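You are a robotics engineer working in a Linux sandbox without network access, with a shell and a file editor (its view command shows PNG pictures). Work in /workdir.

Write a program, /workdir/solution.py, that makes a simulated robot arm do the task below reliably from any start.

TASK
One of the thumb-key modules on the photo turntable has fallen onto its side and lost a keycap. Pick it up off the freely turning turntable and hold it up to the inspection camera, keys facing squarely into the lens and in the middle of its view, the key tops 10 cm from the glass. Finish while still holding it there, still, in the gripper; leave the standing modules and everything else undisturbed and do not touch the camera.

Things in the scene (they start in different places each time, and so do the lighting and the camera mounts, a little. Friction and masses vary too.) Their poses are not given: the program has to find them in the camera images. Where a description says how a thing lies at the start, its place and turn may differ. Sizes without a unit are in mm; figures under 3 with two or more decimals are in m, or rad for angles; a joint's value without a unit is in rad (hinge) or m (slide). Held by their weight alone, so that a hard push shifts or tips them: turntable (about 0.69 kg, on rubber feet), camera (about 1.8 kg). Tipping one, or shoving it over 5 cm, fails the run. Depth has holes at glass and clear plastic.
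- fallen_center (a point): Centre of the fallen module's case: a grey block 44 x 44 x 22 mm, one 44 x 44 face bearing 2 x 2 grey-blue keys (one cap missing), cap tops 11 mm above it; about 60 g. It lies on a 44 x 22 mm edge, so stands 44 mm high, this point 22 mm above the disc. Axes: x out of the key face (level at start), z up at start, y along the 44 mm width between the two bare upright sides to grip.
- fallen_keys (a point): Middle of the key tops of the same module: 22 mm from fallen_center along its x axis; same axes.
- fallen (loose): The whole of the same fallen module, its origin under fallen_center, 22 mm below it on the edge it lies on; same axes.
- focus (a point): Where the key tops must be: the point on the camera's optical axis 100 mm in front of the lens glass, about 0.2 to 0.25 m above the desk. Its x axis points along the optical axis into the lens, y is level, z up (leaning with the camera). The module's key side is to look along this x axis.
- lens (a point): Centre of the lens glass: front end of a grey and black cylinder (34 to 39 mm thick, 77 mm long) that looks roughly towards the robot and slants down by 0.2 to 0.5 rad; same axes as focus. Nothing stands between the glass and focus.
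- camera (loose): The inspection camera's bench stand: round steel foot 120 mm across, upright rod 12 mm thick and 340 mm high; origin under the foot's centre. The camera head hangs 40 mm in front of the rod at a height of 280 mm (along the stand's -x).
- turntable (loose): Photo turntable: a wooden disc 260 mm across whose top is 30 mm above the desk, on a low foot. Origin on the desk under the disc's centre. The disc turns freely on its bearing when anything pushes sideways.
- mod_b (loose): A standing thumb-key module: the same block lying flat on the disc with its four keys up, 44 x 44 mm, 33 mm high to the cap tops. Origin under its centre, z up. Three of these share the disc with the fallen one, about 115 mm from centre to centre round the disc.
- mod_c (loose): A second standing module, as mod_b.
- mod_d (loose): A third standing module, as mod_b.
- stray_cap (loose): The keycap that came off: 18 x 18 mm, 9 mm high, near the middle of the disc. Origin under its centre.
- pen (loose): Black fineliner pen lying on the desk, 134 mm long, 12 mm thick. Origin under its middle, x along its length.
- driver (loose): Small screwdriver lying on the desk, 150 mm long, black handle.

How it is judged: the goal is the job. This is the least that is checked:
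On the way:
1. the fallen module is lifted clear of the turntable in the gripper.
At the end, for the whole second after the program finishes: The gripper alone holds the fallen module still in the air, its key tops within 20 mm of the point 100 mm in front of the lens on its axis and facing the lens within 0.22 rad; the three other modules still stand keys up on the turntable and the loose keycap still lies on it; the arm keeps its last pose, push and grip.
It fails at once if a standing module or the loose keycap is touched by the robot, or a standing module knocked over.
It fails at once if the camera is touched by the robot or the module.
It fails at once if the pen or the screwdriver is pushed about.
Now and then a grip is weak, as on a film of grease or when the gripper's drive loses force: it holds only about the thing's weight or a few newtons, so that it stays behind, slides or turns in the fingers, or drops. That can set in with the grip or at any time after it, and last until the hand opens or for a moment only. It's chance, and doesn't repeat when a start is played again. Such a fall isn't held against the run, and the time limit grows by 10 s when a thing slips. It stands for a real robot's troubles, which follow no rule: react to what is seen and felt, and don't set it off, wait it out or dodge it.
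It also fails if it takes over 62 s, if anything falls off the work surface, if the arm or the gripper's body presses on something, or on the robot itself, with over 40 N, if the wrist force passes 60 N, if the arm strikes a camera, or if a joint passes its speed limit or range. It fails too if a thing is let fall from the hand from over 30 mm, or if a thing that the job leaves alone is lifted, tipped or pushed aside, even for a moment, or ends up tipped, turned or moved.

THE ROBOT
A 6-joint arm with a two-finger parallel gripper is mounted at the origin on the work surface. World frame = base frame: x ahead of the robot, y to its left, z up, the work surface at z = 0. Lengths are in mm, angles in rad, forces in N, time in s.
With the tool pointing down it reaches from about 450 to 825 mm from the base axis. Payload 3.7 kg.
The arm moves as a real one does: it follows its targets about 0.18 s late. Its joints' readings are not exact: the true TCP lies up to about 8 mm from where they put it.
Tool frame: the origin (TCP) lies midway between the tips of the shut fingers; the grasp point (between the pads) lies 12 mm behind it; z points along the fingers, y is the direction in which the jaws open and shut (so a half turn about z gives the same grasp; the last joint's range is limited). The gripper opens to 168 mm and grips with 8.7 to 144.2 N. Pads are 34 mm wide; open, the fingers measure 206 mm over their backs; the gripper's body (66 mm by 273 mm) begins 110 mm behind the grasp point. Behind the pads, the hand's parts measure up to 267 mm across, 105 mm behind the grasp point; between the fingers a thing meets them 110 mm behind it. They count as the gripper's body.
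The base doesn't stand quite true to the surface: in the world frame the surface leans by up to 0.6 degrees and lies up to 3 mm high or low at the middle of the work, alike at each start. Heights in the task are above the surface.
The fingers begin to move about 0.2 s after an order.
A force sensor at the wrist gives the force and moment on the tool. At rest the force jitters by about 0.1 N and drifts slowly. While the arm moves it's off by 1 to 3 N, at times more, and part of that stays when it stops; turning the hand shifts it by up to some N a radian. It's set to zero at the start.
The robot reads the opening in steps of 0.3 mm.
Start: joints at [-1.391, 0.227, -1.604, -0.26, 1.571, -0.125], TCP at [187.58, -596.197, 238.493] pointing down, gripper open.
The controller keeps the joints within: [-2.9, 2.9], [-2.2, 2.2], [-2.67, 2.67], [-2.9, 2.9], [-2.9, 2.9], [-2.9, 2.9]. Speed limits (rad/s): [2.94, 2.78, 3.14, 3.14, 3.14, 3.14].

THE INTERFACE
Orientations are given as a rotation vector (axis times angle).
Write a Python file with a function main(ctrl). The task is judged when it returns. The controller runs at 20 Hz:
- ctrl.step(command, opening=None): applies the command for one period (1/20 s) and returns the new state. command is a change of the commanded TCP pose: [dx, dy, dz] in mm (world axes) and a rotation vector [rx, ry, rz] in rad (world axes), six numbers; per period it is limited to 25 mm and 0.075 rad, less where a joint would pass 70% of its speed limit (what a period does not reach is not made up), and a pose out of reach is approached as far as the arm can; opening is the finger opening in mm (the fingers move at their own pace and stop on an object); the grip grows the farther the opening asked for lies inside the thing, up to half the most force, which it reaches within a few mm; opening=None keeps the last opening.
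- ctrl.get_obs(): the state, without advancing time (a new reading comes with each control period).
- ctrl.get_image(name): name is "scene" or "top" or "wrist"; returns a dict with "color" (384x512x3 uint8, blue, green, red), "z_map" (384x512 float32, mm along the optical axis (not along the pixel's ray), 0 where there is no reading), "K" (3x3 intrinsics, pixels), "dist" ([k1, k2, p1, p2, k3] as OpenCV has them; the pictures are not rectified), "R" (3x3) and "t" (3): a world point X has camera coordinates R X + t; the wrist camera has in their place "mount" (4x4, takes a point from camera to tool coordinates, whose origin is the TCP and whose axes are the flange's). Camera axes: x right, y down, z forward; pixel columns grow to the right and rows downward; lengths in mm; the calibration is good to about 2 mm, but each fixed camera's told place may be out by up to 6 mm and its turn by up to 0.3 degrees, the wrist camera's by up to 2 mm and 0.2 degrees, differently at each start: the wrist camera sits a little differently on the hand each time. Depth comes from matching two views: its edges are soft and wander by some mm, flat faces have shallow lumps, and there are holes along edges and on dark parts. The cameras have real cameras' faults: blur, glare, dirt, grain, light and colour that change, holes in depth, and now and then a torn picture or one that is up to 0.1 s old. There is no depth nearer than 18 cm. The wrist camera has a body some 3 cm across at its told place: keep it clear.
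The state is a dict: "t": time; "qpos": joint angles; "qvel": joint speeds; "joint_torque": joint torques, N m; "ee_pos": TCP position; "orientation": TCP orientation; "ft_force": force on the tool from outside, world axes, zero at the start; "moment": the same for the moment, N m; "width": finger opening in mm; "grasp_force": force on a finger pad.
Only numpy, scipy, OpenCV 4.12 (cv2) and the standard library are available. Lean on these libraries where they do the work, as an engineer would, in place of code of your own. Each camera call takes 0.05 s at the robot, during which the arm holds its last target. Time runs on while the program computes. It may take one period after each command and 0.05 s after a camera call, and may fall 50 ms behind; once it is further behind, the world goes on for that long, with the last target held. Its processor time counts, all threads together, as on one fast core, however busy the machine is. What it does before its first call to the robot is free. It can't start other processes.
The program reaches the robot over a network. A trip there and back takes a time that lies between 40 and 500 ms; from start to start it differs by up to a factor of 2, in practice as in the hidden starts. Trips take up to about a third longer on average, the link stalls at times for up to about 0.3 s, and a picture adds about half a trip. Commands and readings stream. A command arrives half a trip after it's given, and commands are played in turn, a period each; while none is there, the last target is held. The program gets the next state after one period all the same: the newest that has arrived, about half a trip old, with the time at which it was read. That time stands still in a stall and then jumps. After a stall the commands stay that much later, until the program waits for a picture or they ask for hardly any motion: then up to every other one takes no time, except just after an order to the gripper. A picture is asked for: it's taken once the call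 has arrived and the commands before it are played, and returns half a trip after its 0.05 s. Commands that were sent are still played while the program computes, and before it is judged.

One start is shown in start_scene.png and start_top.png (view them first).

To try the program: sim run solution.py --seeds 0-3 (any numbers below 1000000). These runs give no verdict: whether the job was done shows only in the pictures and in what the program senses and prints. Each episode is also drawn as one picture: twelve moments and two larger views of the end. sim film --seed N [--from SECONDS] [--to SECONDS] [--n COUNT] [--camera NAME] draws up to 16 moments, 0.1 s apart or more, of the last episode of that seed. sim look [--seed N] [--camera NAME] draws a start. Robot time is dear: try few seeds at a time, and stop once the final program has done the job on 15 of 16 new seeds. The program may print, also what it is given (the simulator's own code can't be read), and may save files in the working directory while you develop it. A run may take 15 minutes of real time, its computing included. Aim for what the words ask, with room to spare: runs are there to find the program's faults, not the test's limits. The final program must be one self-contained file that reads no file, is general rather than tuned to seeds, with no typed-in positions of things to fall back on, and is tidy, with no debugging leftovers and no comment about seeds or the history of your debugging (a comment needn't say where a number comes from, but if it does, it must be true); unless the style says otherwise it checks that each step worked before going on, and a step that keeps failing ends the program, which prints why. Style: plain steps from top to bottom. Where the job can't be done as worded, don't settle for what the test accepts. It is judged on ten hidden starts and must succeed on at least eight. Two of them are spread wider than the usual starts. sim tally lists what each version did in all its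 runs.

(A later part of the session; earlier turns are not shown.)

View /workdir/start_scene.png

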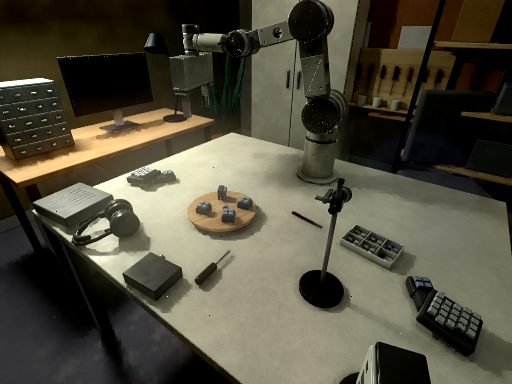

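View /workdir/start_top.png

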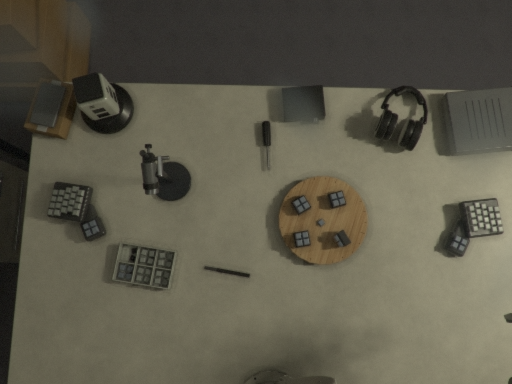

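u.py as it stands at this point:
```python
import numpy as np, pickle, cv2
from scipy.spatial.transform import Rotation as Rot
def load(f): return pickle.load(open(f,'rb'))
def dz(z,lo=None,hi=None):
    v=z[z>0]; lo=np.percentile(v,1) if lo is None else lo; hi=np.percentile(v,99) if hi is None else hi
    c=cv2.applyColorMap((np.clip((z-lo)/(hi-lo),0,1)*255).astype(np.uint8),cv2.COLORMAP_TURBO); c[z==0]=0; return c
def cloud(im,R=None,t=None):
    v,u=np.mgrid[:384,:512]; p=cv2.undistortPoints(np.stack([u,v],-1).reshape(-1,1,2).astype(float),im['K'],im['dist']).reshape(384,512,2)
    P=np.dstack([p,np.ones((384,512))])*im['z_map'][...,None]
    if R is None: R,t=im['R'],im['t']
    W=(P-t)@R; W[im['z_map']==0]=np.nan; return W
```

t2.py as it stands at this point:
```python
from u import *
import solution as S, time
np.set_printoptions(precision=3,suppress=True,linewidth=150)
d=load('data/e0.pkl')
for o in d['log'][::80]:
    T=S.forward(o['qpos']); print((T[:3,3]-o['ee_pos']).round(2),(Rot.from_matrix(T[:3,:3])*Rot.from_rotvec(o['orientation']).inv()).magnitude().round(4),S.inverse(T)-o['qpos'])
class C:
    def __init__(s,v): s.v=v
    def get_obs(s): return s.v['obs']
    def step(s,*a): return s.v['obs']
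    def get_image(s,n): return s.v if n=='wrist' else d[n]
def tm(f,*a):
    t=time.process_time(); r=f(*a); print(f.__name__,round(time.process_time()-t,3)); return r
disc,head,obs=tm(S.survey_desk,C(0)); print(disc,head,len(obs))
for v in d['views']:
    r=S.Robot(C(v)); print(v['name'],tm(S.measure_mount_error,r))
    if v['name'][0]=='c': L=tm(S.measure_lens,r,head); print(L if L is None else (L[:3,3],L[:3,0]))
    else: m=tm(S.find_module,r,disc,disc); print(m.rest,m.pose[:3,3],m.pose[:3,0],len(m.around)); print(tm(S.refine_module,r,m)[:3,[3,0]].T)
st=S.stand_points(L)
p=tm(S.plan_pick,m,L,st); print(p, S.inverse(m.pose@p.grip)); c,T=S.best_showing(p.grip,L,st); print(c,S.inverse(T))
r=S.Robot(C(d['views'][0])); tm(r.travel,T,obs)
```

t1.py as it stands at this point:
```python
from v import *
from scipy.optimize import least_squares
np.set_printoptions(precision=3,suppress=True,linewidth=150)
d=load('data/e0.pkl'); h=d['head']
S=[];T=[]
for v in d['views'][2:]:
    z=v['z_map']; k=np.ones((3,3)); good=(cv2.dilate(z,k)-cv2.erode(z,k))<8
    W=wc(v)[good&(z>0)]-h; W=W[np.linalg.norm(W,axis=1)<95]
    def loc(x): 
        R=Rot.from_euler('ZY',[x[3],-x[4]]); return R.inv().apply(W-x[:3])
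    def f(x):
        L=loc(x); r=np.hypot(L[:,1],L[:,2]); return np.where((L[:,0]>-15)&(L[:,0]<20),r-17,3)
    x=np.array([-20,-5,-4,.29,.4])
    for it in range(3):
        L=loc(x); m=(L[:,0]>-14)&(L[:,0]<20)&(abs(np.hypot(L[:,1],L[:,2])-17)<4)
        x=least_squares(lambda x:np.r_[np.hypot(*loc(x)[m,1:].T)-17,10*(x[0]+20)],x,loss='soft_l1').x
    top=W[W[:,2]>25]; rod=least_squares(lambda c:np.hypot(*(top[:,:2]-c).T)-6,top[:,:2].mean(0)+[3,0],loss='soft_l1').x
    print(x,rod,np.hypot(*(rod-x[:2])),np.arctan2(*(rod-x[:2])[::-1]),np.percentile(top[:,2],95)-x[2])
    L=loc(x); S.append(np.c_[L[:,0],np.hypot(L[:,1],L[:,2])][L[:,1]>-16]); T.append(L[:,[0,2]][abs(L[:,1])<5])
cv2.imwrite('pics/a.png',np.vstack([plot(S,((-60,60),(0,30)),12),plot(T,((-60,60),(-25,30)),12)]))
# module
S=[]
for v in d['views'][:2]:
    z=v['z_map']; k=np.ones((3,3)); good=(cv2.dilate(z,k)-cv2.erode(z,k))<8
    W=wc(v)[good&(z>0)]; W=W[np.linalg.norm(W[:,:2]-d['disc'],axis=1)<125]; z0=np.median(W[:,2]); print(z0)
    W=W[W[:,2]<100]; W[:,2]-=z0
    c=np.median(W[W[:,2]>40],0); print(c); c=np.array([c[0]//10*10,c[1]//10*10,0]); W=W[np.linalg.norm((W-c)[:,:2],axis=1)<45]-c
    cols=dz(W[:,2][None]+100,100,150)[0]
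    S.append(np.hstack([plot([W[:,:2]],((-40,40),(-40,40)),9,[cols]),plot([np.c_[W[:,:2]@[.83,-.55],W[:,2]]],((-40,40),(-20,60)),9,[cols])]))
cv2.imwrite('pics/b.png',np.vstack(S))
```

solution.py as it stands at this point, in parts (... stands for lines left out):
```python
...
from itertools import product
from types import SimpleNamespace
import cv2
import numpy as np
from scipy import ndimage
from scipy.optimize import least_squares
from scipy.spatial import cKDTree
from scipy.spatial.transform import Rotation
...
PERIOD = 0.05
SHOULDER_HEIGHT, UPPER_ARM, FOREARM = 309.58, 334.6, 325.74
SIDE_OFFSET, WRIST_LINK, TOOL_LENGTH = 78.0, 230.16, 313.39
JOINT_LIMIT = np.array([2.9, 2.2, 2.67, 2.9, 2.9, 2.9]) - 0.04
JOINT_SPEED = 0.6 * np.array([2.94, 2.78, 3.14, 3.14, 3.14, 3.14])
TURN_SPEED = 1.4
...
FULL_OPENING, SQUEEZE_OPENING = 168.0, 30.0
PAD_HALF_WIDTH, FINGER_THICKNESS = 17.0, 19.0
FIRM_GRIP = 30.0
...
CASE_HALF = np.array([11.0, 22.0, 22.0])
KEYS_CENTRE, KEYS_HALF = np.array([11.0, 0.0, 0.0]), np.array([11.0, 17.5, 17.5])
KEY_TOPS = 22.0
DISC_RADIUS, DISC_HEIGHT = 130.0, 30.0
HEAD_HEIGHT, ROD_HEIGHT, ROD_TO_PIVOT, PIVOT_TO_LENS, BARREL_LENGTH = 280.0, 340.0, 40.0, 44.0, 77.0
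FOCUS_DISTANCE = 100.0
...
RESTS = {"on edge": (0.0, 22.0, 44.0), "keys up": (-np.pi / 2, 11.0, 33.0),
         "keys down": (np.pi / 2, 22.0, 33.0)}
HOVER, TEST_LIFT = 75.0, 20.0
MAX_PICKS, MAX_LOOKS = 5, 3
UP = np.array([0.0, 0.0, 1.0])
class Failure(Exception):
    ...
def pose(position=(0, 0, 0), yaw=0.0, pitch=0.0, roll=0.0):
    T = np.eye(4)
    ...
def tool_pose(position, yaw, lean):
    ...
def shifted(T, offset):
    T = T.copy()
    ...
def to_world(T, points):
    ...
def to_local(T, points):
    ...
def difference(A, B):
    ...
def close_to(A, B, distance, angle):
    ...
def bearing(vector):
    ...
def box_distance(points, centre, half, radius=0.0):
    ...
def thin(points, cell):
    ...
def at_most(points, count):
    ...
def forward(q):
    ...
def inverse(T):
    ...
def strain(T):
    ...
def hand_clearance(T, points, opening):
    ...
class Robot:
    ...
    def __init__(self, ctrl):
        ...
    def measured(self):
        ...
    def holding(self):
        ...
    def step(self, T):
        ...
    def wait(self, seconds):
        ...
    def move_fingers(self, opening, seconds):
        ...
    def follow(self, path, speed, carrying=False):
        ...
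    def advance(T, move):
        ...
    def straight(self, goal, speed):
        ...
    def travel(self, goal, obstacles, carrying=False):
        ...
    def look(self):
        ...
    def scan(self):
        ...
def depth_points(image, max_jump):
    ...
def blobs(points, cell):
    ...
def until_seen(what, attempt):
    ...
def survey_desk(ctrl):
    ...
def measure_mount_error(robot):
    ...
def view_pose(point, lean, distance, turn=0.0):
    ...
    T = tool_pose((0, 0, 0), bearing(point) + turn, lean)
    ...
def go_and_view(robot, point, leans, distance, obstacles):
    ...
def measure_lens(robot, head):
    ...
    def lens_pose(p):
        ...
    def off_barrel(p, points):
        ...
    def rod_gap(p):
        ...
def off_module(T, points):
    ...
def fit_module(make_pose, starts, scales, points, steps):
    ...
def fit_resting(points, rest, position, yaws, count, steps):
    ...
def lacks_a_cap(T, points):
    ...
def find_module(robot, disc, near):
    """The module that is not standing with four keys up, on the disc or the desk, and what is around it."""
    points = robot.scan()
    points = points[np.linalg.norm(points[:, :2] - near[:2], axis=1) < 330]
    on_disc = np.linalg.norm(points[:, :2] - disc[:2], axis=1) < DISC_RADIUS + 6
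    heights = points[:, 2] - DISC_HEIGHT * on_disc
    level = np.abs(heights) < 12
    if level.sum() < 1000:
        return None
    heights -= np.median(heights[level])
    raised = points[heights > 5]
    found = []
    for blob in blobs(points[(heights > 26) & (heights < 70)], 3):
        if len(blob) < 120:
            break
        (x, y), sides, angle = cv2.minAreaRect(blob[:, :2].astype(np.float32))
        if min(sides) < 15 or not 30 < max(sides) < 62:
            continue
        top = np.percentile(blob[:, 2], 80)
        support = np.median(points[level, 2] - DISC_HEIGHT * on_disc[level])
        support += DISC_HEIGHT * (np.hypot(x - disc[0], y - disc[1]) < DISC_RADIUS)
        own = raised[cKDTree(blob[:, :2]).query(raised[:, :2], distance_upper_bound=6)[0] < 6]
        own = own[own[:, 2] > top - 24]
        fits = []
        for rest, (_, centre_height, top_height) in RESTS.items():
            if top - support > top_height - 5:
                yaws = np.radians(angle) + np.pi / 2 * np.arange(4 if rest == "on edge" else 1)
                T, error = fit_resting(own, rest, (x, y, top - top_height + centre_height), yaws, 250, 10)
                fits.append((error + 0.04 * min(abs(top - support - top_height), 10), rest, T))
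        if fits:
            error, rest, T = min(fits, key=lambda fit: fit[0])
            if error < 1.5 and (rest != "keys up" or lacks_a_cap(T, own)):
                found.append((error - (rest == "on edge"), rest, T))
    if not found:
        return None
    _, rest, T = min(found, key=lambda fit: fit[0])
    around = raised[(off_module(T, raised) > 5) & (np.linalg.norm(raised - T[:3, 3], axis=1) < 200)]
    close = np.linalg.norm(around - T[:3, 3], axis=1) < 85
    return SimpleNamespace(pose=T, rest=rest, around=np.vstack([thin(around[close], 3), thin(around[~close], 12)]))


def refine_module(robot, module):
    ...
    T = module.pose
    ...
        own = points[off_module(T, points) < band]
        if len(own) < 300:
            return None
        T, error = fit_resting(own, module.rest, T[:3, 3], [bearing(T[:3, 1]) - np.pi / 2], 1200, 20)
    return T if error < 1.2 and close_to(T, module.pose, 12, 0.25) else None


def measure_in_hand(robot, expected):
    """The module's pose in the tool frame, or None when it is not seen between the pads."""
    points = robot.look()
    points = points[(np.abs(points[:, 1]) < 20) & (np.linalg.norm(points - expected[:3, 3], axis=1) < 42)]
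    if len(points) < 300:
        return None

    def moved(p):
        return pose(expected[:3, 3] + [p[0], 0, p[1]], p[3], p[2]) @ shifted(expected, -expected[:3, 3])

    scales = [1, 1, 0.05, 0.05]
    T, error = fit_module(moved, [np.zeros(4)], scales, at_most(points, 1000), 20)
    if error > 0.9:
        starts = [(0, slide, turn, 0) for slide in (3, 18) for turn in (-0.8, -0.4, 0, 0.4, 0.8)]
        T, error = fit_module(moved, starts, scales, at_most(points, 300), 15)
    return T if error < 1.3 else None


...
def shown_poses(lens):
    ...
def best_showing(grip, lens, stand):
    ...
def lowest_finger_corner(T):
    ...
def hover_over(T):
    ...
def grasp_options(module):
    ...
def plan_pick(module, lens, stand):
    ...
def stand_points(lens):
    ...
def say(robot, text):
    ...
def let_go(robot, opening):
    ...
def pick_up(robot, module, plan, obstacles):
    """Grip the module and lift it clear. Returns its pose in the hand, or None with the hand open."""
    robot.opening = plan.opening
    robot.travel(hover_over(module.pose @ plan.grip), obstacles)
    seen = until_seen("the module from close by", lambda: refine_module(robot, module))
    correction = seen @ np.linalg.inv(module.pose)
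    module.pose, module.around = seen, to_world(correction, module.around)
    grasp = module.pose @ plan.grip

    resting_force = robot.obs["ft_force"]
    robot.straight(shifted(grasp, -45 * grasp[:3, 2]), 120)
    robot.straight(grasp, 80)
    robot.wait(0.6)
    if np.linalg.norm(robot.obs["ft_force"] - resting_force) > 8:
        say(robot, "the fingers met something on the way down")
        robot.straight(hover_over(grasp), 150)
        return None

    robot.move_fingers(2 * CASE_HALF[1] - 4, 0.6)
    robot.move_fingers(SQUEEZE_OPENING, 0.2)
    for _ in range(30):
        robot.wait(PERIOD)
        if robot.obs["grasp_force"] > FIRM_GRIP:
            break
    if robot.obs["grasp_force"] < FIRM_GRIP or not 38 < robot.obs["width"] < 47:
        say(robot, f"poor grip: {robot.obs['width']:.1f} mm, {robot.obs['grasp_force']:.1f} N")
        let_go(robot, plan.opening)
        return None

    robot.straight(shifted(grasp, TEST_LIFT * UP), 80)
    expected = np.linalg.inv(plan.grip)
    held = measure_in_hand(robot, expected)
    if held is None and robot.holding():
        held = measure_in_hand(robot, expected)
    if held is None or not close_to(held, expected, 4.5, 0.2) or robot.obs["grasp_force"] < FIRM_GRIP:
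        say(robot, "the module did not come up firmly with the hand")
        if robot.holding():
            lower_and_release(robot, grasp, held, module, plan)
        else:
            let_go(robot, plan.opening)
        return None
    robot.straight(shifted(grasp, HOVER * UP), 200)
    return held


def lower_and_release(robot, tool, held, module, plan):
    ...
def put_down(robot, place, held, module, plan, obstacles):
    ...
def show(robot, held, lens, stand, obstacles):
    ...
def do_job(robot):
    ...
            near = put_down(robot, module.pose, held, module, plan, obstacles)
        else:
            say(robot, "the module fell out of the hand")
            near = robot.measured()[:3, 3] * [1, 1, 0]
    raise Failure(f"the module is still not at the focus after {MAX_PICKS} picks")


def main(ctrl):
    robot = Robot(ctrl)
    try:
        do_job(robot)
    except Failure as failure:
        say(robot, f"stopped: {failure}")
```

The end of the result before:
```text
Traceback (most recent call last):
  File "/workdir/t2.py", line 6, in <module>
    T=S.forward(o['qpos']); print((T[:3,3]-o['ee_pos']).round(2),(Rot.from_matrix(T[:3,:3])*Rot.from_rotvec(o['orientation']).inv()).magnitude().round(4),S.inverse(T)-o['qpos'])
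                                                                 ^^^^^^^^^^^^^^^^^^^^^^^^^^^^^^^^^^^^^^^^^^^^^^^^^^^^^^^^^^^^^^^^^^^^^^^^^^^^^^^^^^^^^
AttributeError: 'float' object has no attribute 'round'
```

```bash
cd /workdir; sed -i 's/.magnitude().round(4)/.magnitude()/' t2.py; OMP_NUM_THREADS=1 python3 t2.py
```

```text
[-0. -0. -0.] 4.691173383312443e-16 [ 0.  0.  0.  0. -0. -0.]
[ 0. -0.  0.] 2.805875842284529e-16 [ 0. -0. -0. -0. -0. -0.]
[-0.  0. -0.] 1.348294222923641e-16 [-0. -0. -0. -0.  0. -0.]
[-0.  0.  0.] 3.6453966336013327e-16 [ 0.  0.  0.  0. -0. -0.]
survey_desk 0.041
[ 462.5 -232.5   30. ] [649.29  285.124 280.   ] 1162
measure_mount_error 0.016
disc [-1.377  0.567  0.   ]
find_module 0.104
on edge [ 541.98  -204.419   47.885] [-0.78   0.626  0.   ] 464
refine_module 0.046
[[ 542.157 -204.834   47.964]
 [  -0.785    0.62     0.   ]]
measure_mount_error 0.015
disc2 None
find_module 0.099
on edge [ 542.16  -207.3     48.028] [-0.802  0.597  0.   ] 592
refine_module 0.043
[[ 542.552 -207.048   48.084]
 [  -0.803    0.596    0.   ]]
measure_mount_error 0.017
c1 [-1.104  0.522  0.   ]
measure_lens 0.035
(array([590.063, 271.505, 251.77 ]), array([0.881, 0.277, 0.384]))
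measure_mount_error 0.013
c2 [-1.372  0.457  0.   ]
measure_lens 0.025
(array([590.471, 270.763, 251.775]), array([0.882, 0.275, 0.383]))
measure_mount_error 0.012
c3 [-1.223  0.525  0.   ]
measure_lens 0.026
(array([592.448, 270.31 , 255.303]), array([0.882, 0.264, 0.391]))
measure_mount_error 0.017
c4 [-1.112  0.481  0.   ]
measure_lens 0.036
(array([593.395, 270.808, 255.372]), array([0.884, 0.255, 0.393]))
plan_pick 0.019
namespace(grip=array([[-1., -0., -0.,  0.],
       [-0.,  1.,  0.,  0.],
       [-0.,  0., -1., -2.],
       [ 0.,  0.,  0.,  1.]]), opening=58, place=None) [-0.5    0.434 -2.03  -0.893  1.571  0.14 ]
0.4290444337539852 [ 0.684  0.103 -2.216 -0.856  0.878 -2.654]
travel 0.022
```

```bash
cd /workdir; cat >> t2.py <<'E'
for v in d['views'][:2]:
    r=S.Robot(C(v)); m=S.find_module(r,disc,disc); L_=S.to_local(m.pose,m.around); print(L_[np.argsort(np.linalg.norm(L_,axis=1))[:12]])
E
OMP_NUM_THREADS=1 python3 t2.py | tail -24
```

```text
[[ 13.789 -28.085 -11.272]
 [ 14.676 -27.574 -14.001]
 [ 25.891 -19.175 -12.126]
 [ 14.265 -30.349 -16.902]
 [ -5.459  57.459 -13.365]
 [ -6.755  59.273   0.244]
 [ -5.837  59.465  -0.429]
 [ -9.745  59.607  -2.572]
 [ -4.183  60.785  -5.358]
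 [ -9.91   60.554   0.139]
 [-10.899  60.345  -4.455]
 [ -5.314  61.535  -0.366]]
[[-16.088   0.584  -7.646]
 [-16.393   2.361 -11.202]
 [-16.925   3.476 -15.534]
 [-17.245  -3.515 -15.849]
 [  4.207  27.231 -13.046]
 [-16.075  23.193 -13.83 ]
 [  2.415  27.925 -15.421]
 [-16.522  22.723 -16.053]
 [ -2.997  55.5    -9.018]
 [ -3.357  56.306  -1.377]
 [ -2.341  56.196  -5.302]
 [ -2.405  55.835 -10.982]]
```

```bash
cd /workdir; sed -i 's/(off_module(T, raised) > 5)/(off_module(T, raised) > 10)/' solution.py
cat > mk.py <<'E'
# builds dev.py = solution + logging (+ optional injected fault)
import sys
src=open('solution.py').read().replace('def main(ctrl):','def real_main(ctrl):')
src+='''
import pickle, os, traceback
FAULT=%r
np.set_printoptions(precision=3,suppress=True,linewidth=170)
LOG={'obs':[],'ims':[],'ev':[]}
class Spy:
    def __init__(s,c): s.c=c; s.n=0; s.armed=False
    def get_obs(s): return s.c.get_obs()
    def step(s,cmd,op=None):
        if FAULT and STATE.get('showing')==1:
            s.n+=1
            if FAULT[0]<=s.n<FAULT[0]+FAULT[1]: op=FAULT[2]
        o=s.c.step(cmd,op); LOG['obs'].append(dict(o,op=op)); return o
    def get_image(s,n):
        im=s.c.get_image(n); LOG['ims'].append(dict(im,name=n,obs=s.c.get_obs())); return im
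STATE={}
def wrap(name):
    f=globals()[name]
    def g(*a):
        if name=='show': STATE['showing']=STATE.get('showing',0)+1
        r=f(*a); LOG['ev'].append((name,len(LOG['ims'])-1,pickle.loads(pickle.dumps(r))))
        o=LOG['obs'][-1] if LOG['obs'] else None
        if r is None: print('   ',name,'None')
        elif name=='measure_in_hand':
            print('    inhand t=%%.1f w=%%.1f F=%%.0f'%%(o['t'],o['width'],o['grasp_force']),r[:3,3].round(1),'d',difference(a[1],r).round(3))
        elif name=='plan_pick':
            T=a[0].pose@r.grip; c,F=best_showing(r.grip,a[1],a[2])
            print('    plan op',r.opening,'z',r.grip[:3,2].round(2),'x',r.grip[:3,0].round(2),'p',r.grip[:3,3].round(1),'room %%.1f'%%hand_clearance(T,a[0].around,r.opening),'relay' if r.place is not None else '',inverse(T).round(2),None if F is None else inverse(F).round(2))
        elif name=='measure_mount_error': print('    mount',r.round(2))
        return r
    globals()[name]=g
for n in ('measure_in_hand','plan_pick','measure_mount_error','measure_lens','find_module','refine_module','survey_desk','show'): wrap(n)
def main(ctrl):
    s=Spy(ctrl)
    try: real_main(s)
    except Exception: print(traceback.format_exc())
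    s.get_image('top'); s.get_image('scene'); s.get_image('wrist')
    k=len([f for f in os.listdir('data') if f.startswith('r')])
    while True:
        try: f=open(f'data/r{k}.pkl','xb'); break
        except FileExistsError: k+=1
    pickle.dump(LOG,f); print('log',k)
''' % (eval(sys.argv[1]) if len(sys.argv)>1 else None,)
open('dev.py','w').write(src)
E
cat > ov.py <<'E'
from u import *
import solution as S, sys, itertools
def TT(o):
    T=S.pose(o['ee_pos']); T[:3,:3]=Rot.from_rotvec(o['orientation']).as_matrix(); return T
def draw(im,Tt,me,kind,half=60,s=3):
    M=np.linalg.inv(im['mount']); K=im['K']
    def pr(P):
        c=S.to_world(M,S.to_world(Tt,np.array(P,float))+me); return (c@K.T)[:,:2]/c[:,2:]
    c=pr([[0,0,0] if kind=='m' else [35,0,0]])[0].round().astype(int)
    I=cv2.copyMakeBorder(im['color'],200,200,200,200,0)[c[1]+200-half:c[1]+200+half,c[0]+200-half:c[0]+200+half]
    I=cv2.resize(I,None,fx=s,fy=s,interpolation=cv2.INTER_CUBIC)
    def ln(a,b,col):
        p=((pr([a,b])-c+half+.5)*s-.5).round().astype(int); cv2.line(I,tuple(p[0]),tuple(p[1]),col,1)
    if kind=='m':
        for ce,h,col in ((np.zeros(3),S.CASE_HALF,(0,0,255)),(np.array([22.,0,0]),np.array([0,17,17]),(0,255,0))):
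            V=list(itertools.product((-1,1),repeat=3))
            for a,b in itertools.combinations(V,2):
                if sum(np.array(a)!=b)==1: ln(ce+h*a,ce+h*b,col)
    else:
        for x in (0,77):
            A=np.linspace(0,6.283,25)
            for a,b in zip(A,A[1:]): ln([x,17*np.cos(a),17*np.sin(a)],[x,17*np.cos(b),17*np.sin(b)],(0,0,255))
    return I
rows=[]
for k in sys.argv[1:]:
    L=load(f'data/r{k}.pkl'); me=np.zeros(3); t=[]
    for n,i,r in L['ev']:
        im=L['ims'][i]
        if n in('show','plan_pick','survey_desk'): continue
        if r is None: t.append(cv2.resize(im['color'],(360,360))); continue
        iT=np.linalg.inv(TT(im['obs']))
        if n=='measure_mount_error': me=r
        if n=='measure_lens': t.append(draw(im,iT@r,me,'l'))
        if n=='find_module': t.append(draw(im,iT@r.pose,me,'m',45,4))
        if n=='refine_module': t.append(draw(im,iT@r,me,'m',45,4))
        if n=='measure_in_hand': t.append(draw(im,r,me,'m'))
    while len(t)%5: t.append(t[0]*0)
    rows+=[np.hstack(t[i:i+5]) for i in range(0,len(t),5)]
cv2.imwrite('pics/a.png',np.vstack(rows))
E
python3 mk.py; sim run dev.py --seeds 0-1; python3 ov.py 0 1
```

View /workdir/pics/a.png

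```text
seed 0: ran (22.0 s, 0.26 s of it while the program computed)
  peaks (forces smoothed over 0.04 s; joint_speed as a share of its limit): {'wrist_N': 4.24, 'joint_speed': 0.5}
  printed:
        mount [-1.1   0.54  0.  ]
      5.4 s  lens at [590.9 271.8 252.9], axis [0.881 0.275 0.385]
        plan op 58 z [-0.  0. -1.] x [-1. -0.  0.] p [ 0. -0. -8.] room 9.5  [-0.5   0.45 -2.03 -0.91  1.57  0.17] [ 0.67  0.11 -2.24 -0.91  0.88 -2.69]
      8.2 s  module lies on edge at [ 542.8 -205.8   47.9]
        inhand t=14.2 w=43.6 F=72 [-0.3  0.  -7.2] d [-0.336  0.     0.83   0.    -0.019  0.002]
        inhand t=18.0 w=43.6 F=72 [-0.3  0.  -7.3] d [ 0.062  0.    -0.094  0.     0.013 -0.014]
     18.6 s  the module is held still at the focus
    log 0
seed 1: ran (35.21 s, 0.4 s of it while the program computed)
  peaks (forces smoothed over 0.04 s; joint_speed as a share of its limit): {'wrist_N': 3.82, 'joint_speed': 0.49}
  printed:
        mount [-1.11 -1.35  0.  ]
      5.4 s  lens at [571.2 227.2 253.8], axis [0.921 0.149 0.36 ]
        plan op 58 z [ 0.  0. -1.] x [-1. -0.  0.] p [-0.  0. -8.] room 9.8  [-0.49  0.47 -2.01 -0.9   1.57  0.27] [ 0.57 -0.07 -2.34 -0.88  1.07 -2.71]
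      8.1 s  module lies on edge at [ 550.9 -204.9   46.6]
        inhand t=14.3 w=43.9 F=25 [-1.4 -0.  -6.8] d [-1.404  0.     1.236 -0.    -0.013 -0.005]
     15.0 s  the module did not come up firmly with the hand
        plan op 64 z [-0.  0. -1.] x [-1. -0.  0.] p [ 0. -0. -8.] room 8.4  [-0.48  0.47 -2.01 -0.9   1.57  0.23] [ 0.57 -0.07 -2.34 -0.88  1.07 -2.71]
     19.5 s  module lies on edge at [ 551.9 -202.4   46.8]
        inhand t=25.6 w=43.6 F=72 [-1.3  0.  -6.5] d [-1.273  0.     1.481  0.    -0.023  0.001]
        inhand t=30.9 w=43.6 F=72 [-1.1  0.  -6.6] d [ 0.153  0.    -0.111 -0.     0.016  0.012]
     31.6 s  the module is held still at the focus
    log 1
seed 0 drawn, picture: /workdir/pics/film_4_0.png
seed 1 drawn, picture: /workdir/pics/film_4_1.png
2 run
```

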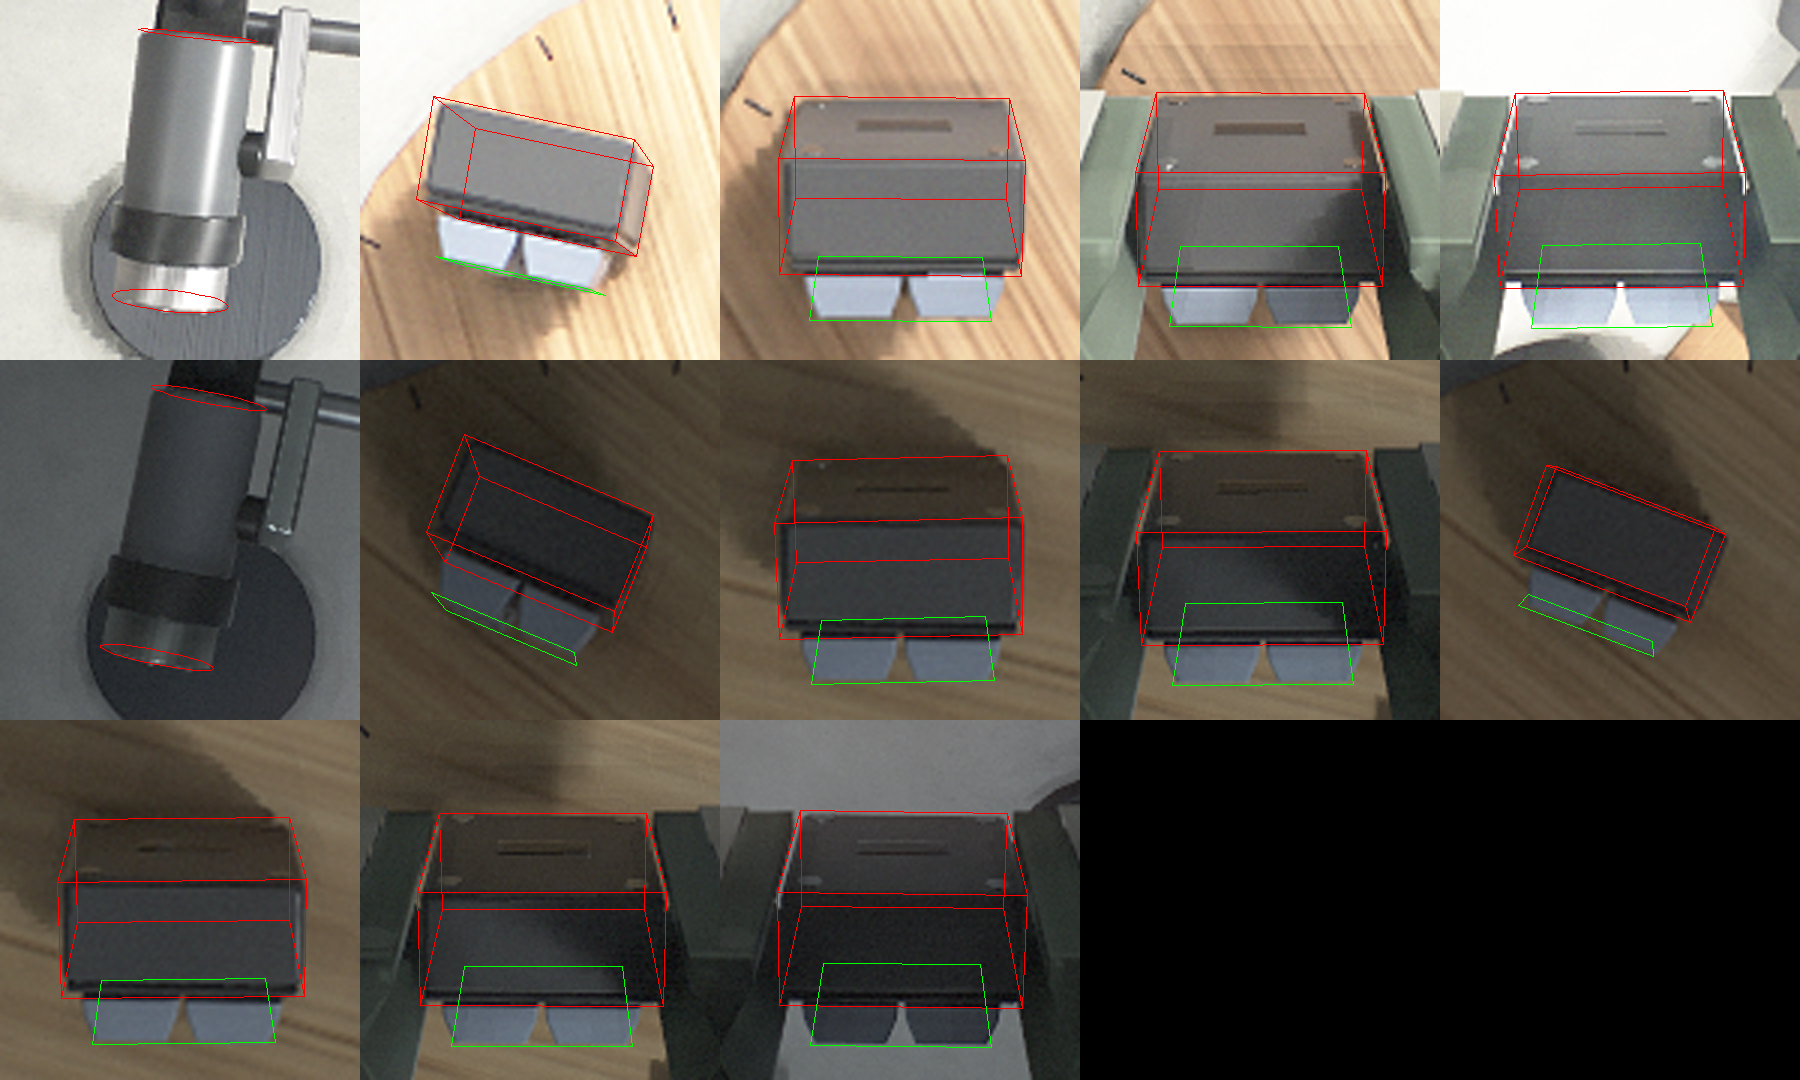

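View /workdir/pics/film_4_0.png

```bash
cd /workdir; python3 -c "
from u import *
for k in (0,1):
  L=load(f'data/r{k}.pkl')
  for o in L['obs']:
    if 12.2<o['t']<15.6: print(k,'%.2f'%o['t'],'%.1f'%o['op'],'%.1f'%o['width'],'%.1f'%o['grasp_force'],o['ee_pos'][2].round(1),o['ft_force'].round(1))
"
```

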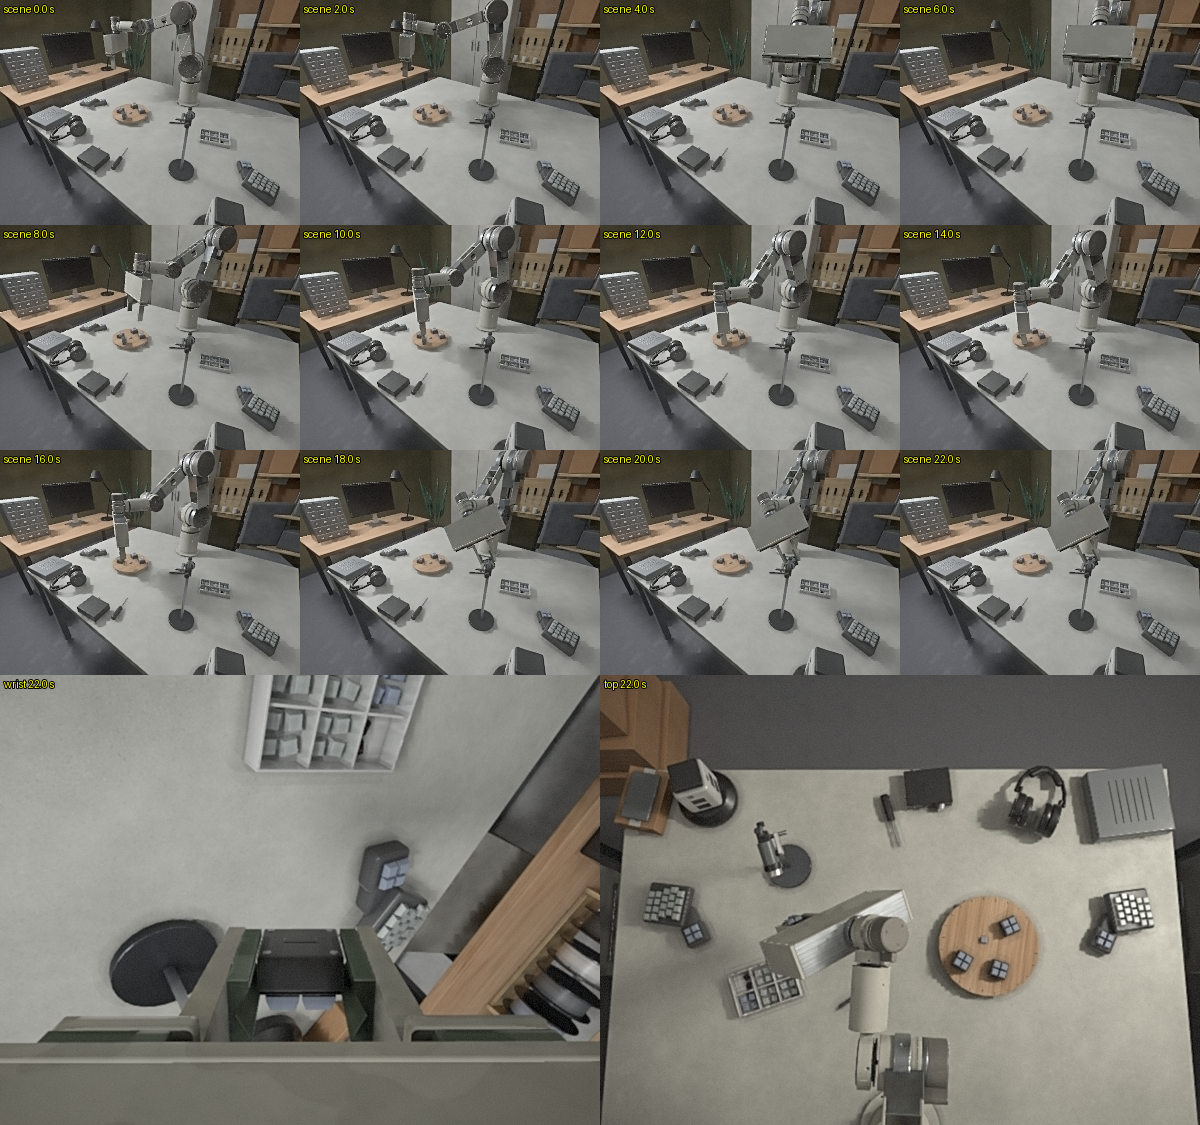

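```text
0 12.23 55.0 58.0 0.0 41.5 [-0.4  0.2 -0.2]
0 12.28 53.5 58.0 0.0 41.5 [-0.5  0.1 -0.3]
0 12.33 52.0 58.0 0.0 41.5 [-0.4  0.4  0.1]
0 12.38 50.5 58.0 0.0 41.4 [-0.6  0.4 -0.1]
0 12.43 49.0 58.0 0.0 41.3 [-0.7  0.4 -0.1]
0 12.48 47.5 58.0 0.0 41.2 [-0.5  0.3 -0. ]
0 12.53 46.0 58.0 0.0 41.1 [-0.4  0.5 -0.1]
0 12.57 44.5 58.0 0.0 41.0 [-0.4  0.4 -0.3]
0 12.63 43.0 58.0 0.0 40.9 [-0.5  0.4  0.1]
0 12.67 41.5 58.0 0.0 40.9 [-0.5  0.1 -0.2]
0 12.70 40.0 58.0 0.0 40.9 [-0.2  0.3 -0.2]
0 12.76 37.5 57.7 0.0 40.8 [-0.3  0.2 -0. ]
0 12.83 35.0 56.2 0.0 40.8 [-0.3  0.3 -0.1]
0 12.88 32.5 54.6 0.0 40.8 [-0.3  0.3 -0. ]
0 12.93 30.0 53.1 0.0 40.8 [-0.4  0.4 -0.2]
0 12.98 30.0 51.6 0.0 40.8 [-0.4  0.3 -0. ]
0 13.01 30.0 51.0 0.0 40.8 [-0.1  0.1 -0.1]
0 13.08 30.0 48.8 0.0 40.8 [-0.3  0.3 -0. ]
0 13.13 30.0 47.3 0.2 40.8 [-0.5  0.4  0.2]
0 13.18 30.0 46.0 0.0 40.8 [-0.5  0.  -0.2]
0 13.22 30.0 44.5 0.0 40.8 [-0.5  0.  -0. ]
0 13.28 30.0 43.6 72.1 40.8 [-0.3  0.2 -0.2]
0 13.33 30.0 43.6 72.1 40.8 [-0.5  0.3 -0.2]
0 13.38 30.0 43.6 72.1 40.8 [-0.3  0.2 -0.1]
0 13.42 30.0 43.6 72.1 40.8 [-0.4  0.2 -0.1]
0 13.46 30.0 43.6 72.1 40.8 [-0.4  0.3 -0.2]
0 13.52 30.0 43.6 72.1 40.8 [-0.4  0.3  0.1]
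0 13.57 30.0 43.6 72.1 40.8 [-0.3  0.1 -0.2]
0 13.62 30.0 43.6 72.1 40.8 [-0.4  0.2 -0.1]
0 13.68 30.0 43.6 72.1 40.8 [-0.4  0.3 -0.1]
0 13.72 30.0 43.6 72.1 40.8 [-0.6  0.1 -0. ]
0 13.78 30.0 43.6 72.1 40.8 [-0.4  0.4 -0. ]
0 13.83 30.0 43.6 72.1 40.8 [-0.6  0.2 -0.1]
0 13.88 30.0 43.6 72.1 40.8 [-0.4  0.3  0. ]
0 13.93 30.0 43.6 72.1 40.8 [-0.1 -0.2  0.1]
0 13.98 30.0 43.6 72.1 40.9 [-0.7  0.2 -0.7]
0 14.03 30.0 43.6 72.1 41.6 [-0.7  0.6 -1.4]
0 14.07 30.0 43.6 72.1 42.6 [-0.8  0.8 -1.5]
0 14.11 30.0 43.6 72.1 44.5 [-0.8  0.5 -1.2]
0 14.16 30.0 43.6 72.1 47.6 [-0.7  0.7 -1. ]
0 14.21 30.0 43.6 72.1 51.2 [-0.2  0.2 -0.4]
0 14.89 30.0 43.6 72.1 60.5 [-0.6 -0.1 -0.5]
0 14.94 30.0 43.6 72.1 60.5 [-0.6 -0.3 -0.8]
0 14.99 30.0 43.6 72.1 60.5 [-0.3 -0.1 -0.7]
0 15.03 30.0 43.6 72.1 60.5 [-0.5 -0.2 -0.7]
0 15.07 30.0 43.6 72.1 60.5 [-0.6 -0.1 -0.8]
0 15.14 30.0 43.6 72.1 60.5 [-0.6 -0.  -0.8]
0 15.19 30.0 43.6 72.1 60.5 [-0.5  0.  -0.7]
0 15.24 30.0 43.6 72.1 60.6 [-0.3 -0.  -0.7]
0 15.28 30.0 43.6 72.1 60.6 [-0.4 -0.2 -0.7]
0 15.31 30.0 43.6 72.1 60.7 [-0.6 -0.2 -0.8]
0 15.39 30.0 43.6 72.1 60.8 [-0.5 -0.4 -0.9]
0 15.42 30.0 43.6 72.1 60.9 [-0.8 -0.3 -1. ]
0 15.48 30.0 43.6 72.1 61.8 [-1.  -0.  -1.4]
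0 15.53 30.0 43.6 72.1 63.7 [-0.8 -0.3 -2.6]
0 15.58 30.0 43.6 72.1 67.2 [-0.4 -0.5 -2.7]
1 12.26 53.5 58.0 0.0 41.5 [0.3 0.5 0.2]
1 12.30 52.0 58.0 0.0 41.5 [0.4 0.5 0.4]
1 12.35 50.5 58.0 0.0 41.5 [0.5 0.2 0.3]
1 12.39 49.0 58.0 0.0 41.4 [0.5 0.2 0.1]
1 12.44 47.5 58.0 0.0 41.3 [0.3 0.2 0.5]
1 12.52 46.0 58.0 0.0 41.1 [0.1 0.5 0.6]
1 12.56 44.5 58.0 0.0 41.0 [0.4 0.3 0.4]
1 12.59 43.0 58.0 0.0 40.9 [0.3 0.7 0.5]
1 12.63 41.5 58.0 0.0 40.9 [0.1 0.5 0.7]
1 12.70 40.0 58.0 0.0 40.8 [0.1 0.5 0.7]
1 12.73 37.5 58.0 0.0 40.8 [0.1 0.4 0.6]
1 12.78 35.0 58.0 0.0 40.8 [0.1 0.6 0.5]
1 12.85 32.5 57.1 0.0 40.8 [0.3 0.7 0.6]
1 12.90 30.0 55.9 0.0 40.8 [0.2 0.6 0.6]
1 12.95 30.0 54.3 0.0 40.8 [0.  0.6 0.8]
1 13.02 30.0 52.2 0.0 40.8 [0.2 0.4 0.5]
1 13.05 30.0 51.3 0.0 40.8 [0.  0.4 0.6]
1 13.12 30.0 49.1 0.0 40.8 [0.3 0.5 0.5]
1 13.17 30.0 47.6 0.0 40.8 [0.1 0.7 0.6]
1 13.22 30.0 46.0 0.1 40.8 [0.4 0.4 0.7]
1 13.24 30.0 45.4 0.0 40.8 [0.1 0.3 0.6]
1 13.26 30.0 45.1 0.0 40.8 [-0.1  0.2  0.5]
1 13.31 30.0 43.9 49.7 40.8 [0.1 0.5 0.7]
1 13.40 30.0 43.6 72.1 40.8 [0.1 0.5 0.7]
1 13.45 30.0 43.6 72.1 40.8 [0.2 0.3 0.5]
1 13.52 30.0 43.6 72.1 40.8 [0.1 0.7 0.7]
1 13.53 30.0 43.6 72.1 40.8 [0.1 0.5 0.8]
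1 13.58 30.0 43.6 72.1 40.8 [-0.   0.4  0.6]
1 13.66 30.0 43.6 72.1 40.8 [0.1 0.5 0.6]
1 13.70 30.0 43.6 72.1 40.8 [0.1 0.5 0.5]
1 13.75 30.0 43.6 72.1 40.8 [0.1 0.5 0.6]
1 13.78 30.0 43.6 71.7 40.8 [0.2 0.4 0.3]
1 13.85 30.0 43.9 26.5 40.8 [0.1 0.6 0.3]
1 13.91 30.0 43.9 25.0 40.8 [0.2 0.4 0.4]
1 13.96 30.0 43.9 24.9 40.8 [0.  0.5 0.3]
1 13.97 30.0 43.9 24.9 40.8 [0.4 0.3 0.4]
1 14.03 30.0 43.9 24.9 40.8 [0.3 0.4 0.3]
1 14.11 30.0 43.9 24.9 40.8 [ 0.5  0.2 -0. ]
1 14.17 30.0 43.9 24.9 41.3 [ 0.6  0.4 -0.3]
1 14.21 30.0 43.9 24.9 42.3 [ 0.2  0.6 -1.1]
1 14.26 30.0 43.9 24.9 44.5 [-0.2  0.1 -0.8]
1 14.31 30.0 43.9 24.9 47.6 [ 0.1  0.3 -1. ]
1 15.05 30.0 43.9 24.9 60.5 [ 0.2  0.7 -0.5]
1 15.10 30.0 43.9 24.9 60.5 [ 0.4  0.3 -0.4]
1 15.18 30.0 43.9 24.9 60.5 [ 0.4  0.5 -0.4]
1 15.22 30.0 43.9 24.9 60.5 [ 0.4  0.6 -0.5]
1 15.27 30.0 43.9 24.9 60.5 [ 0.3  0.6 -0.4]
1 15.32 30.0 43.9 24.9 60.5 [ 0.5  0.7 -0.6]
1 15.38 30.0 43.9 24.9 60.5 [ 0.5  0.3 -0.5]
1 15.41 30.0 43.9 24.9 60.6 [ 0.5  0.5 -0.5]
1 15.44 30.0 43.9 24.9 60.6 [ 0.5  0.5 -0.2]
1 15.53 30.0 43.9 24.9 60.7 [ 0.4  0.5 -0.5]
1 15.53 30.0 43.9 24.9 60.7 [ 0.4  0.5 -0.6]
```

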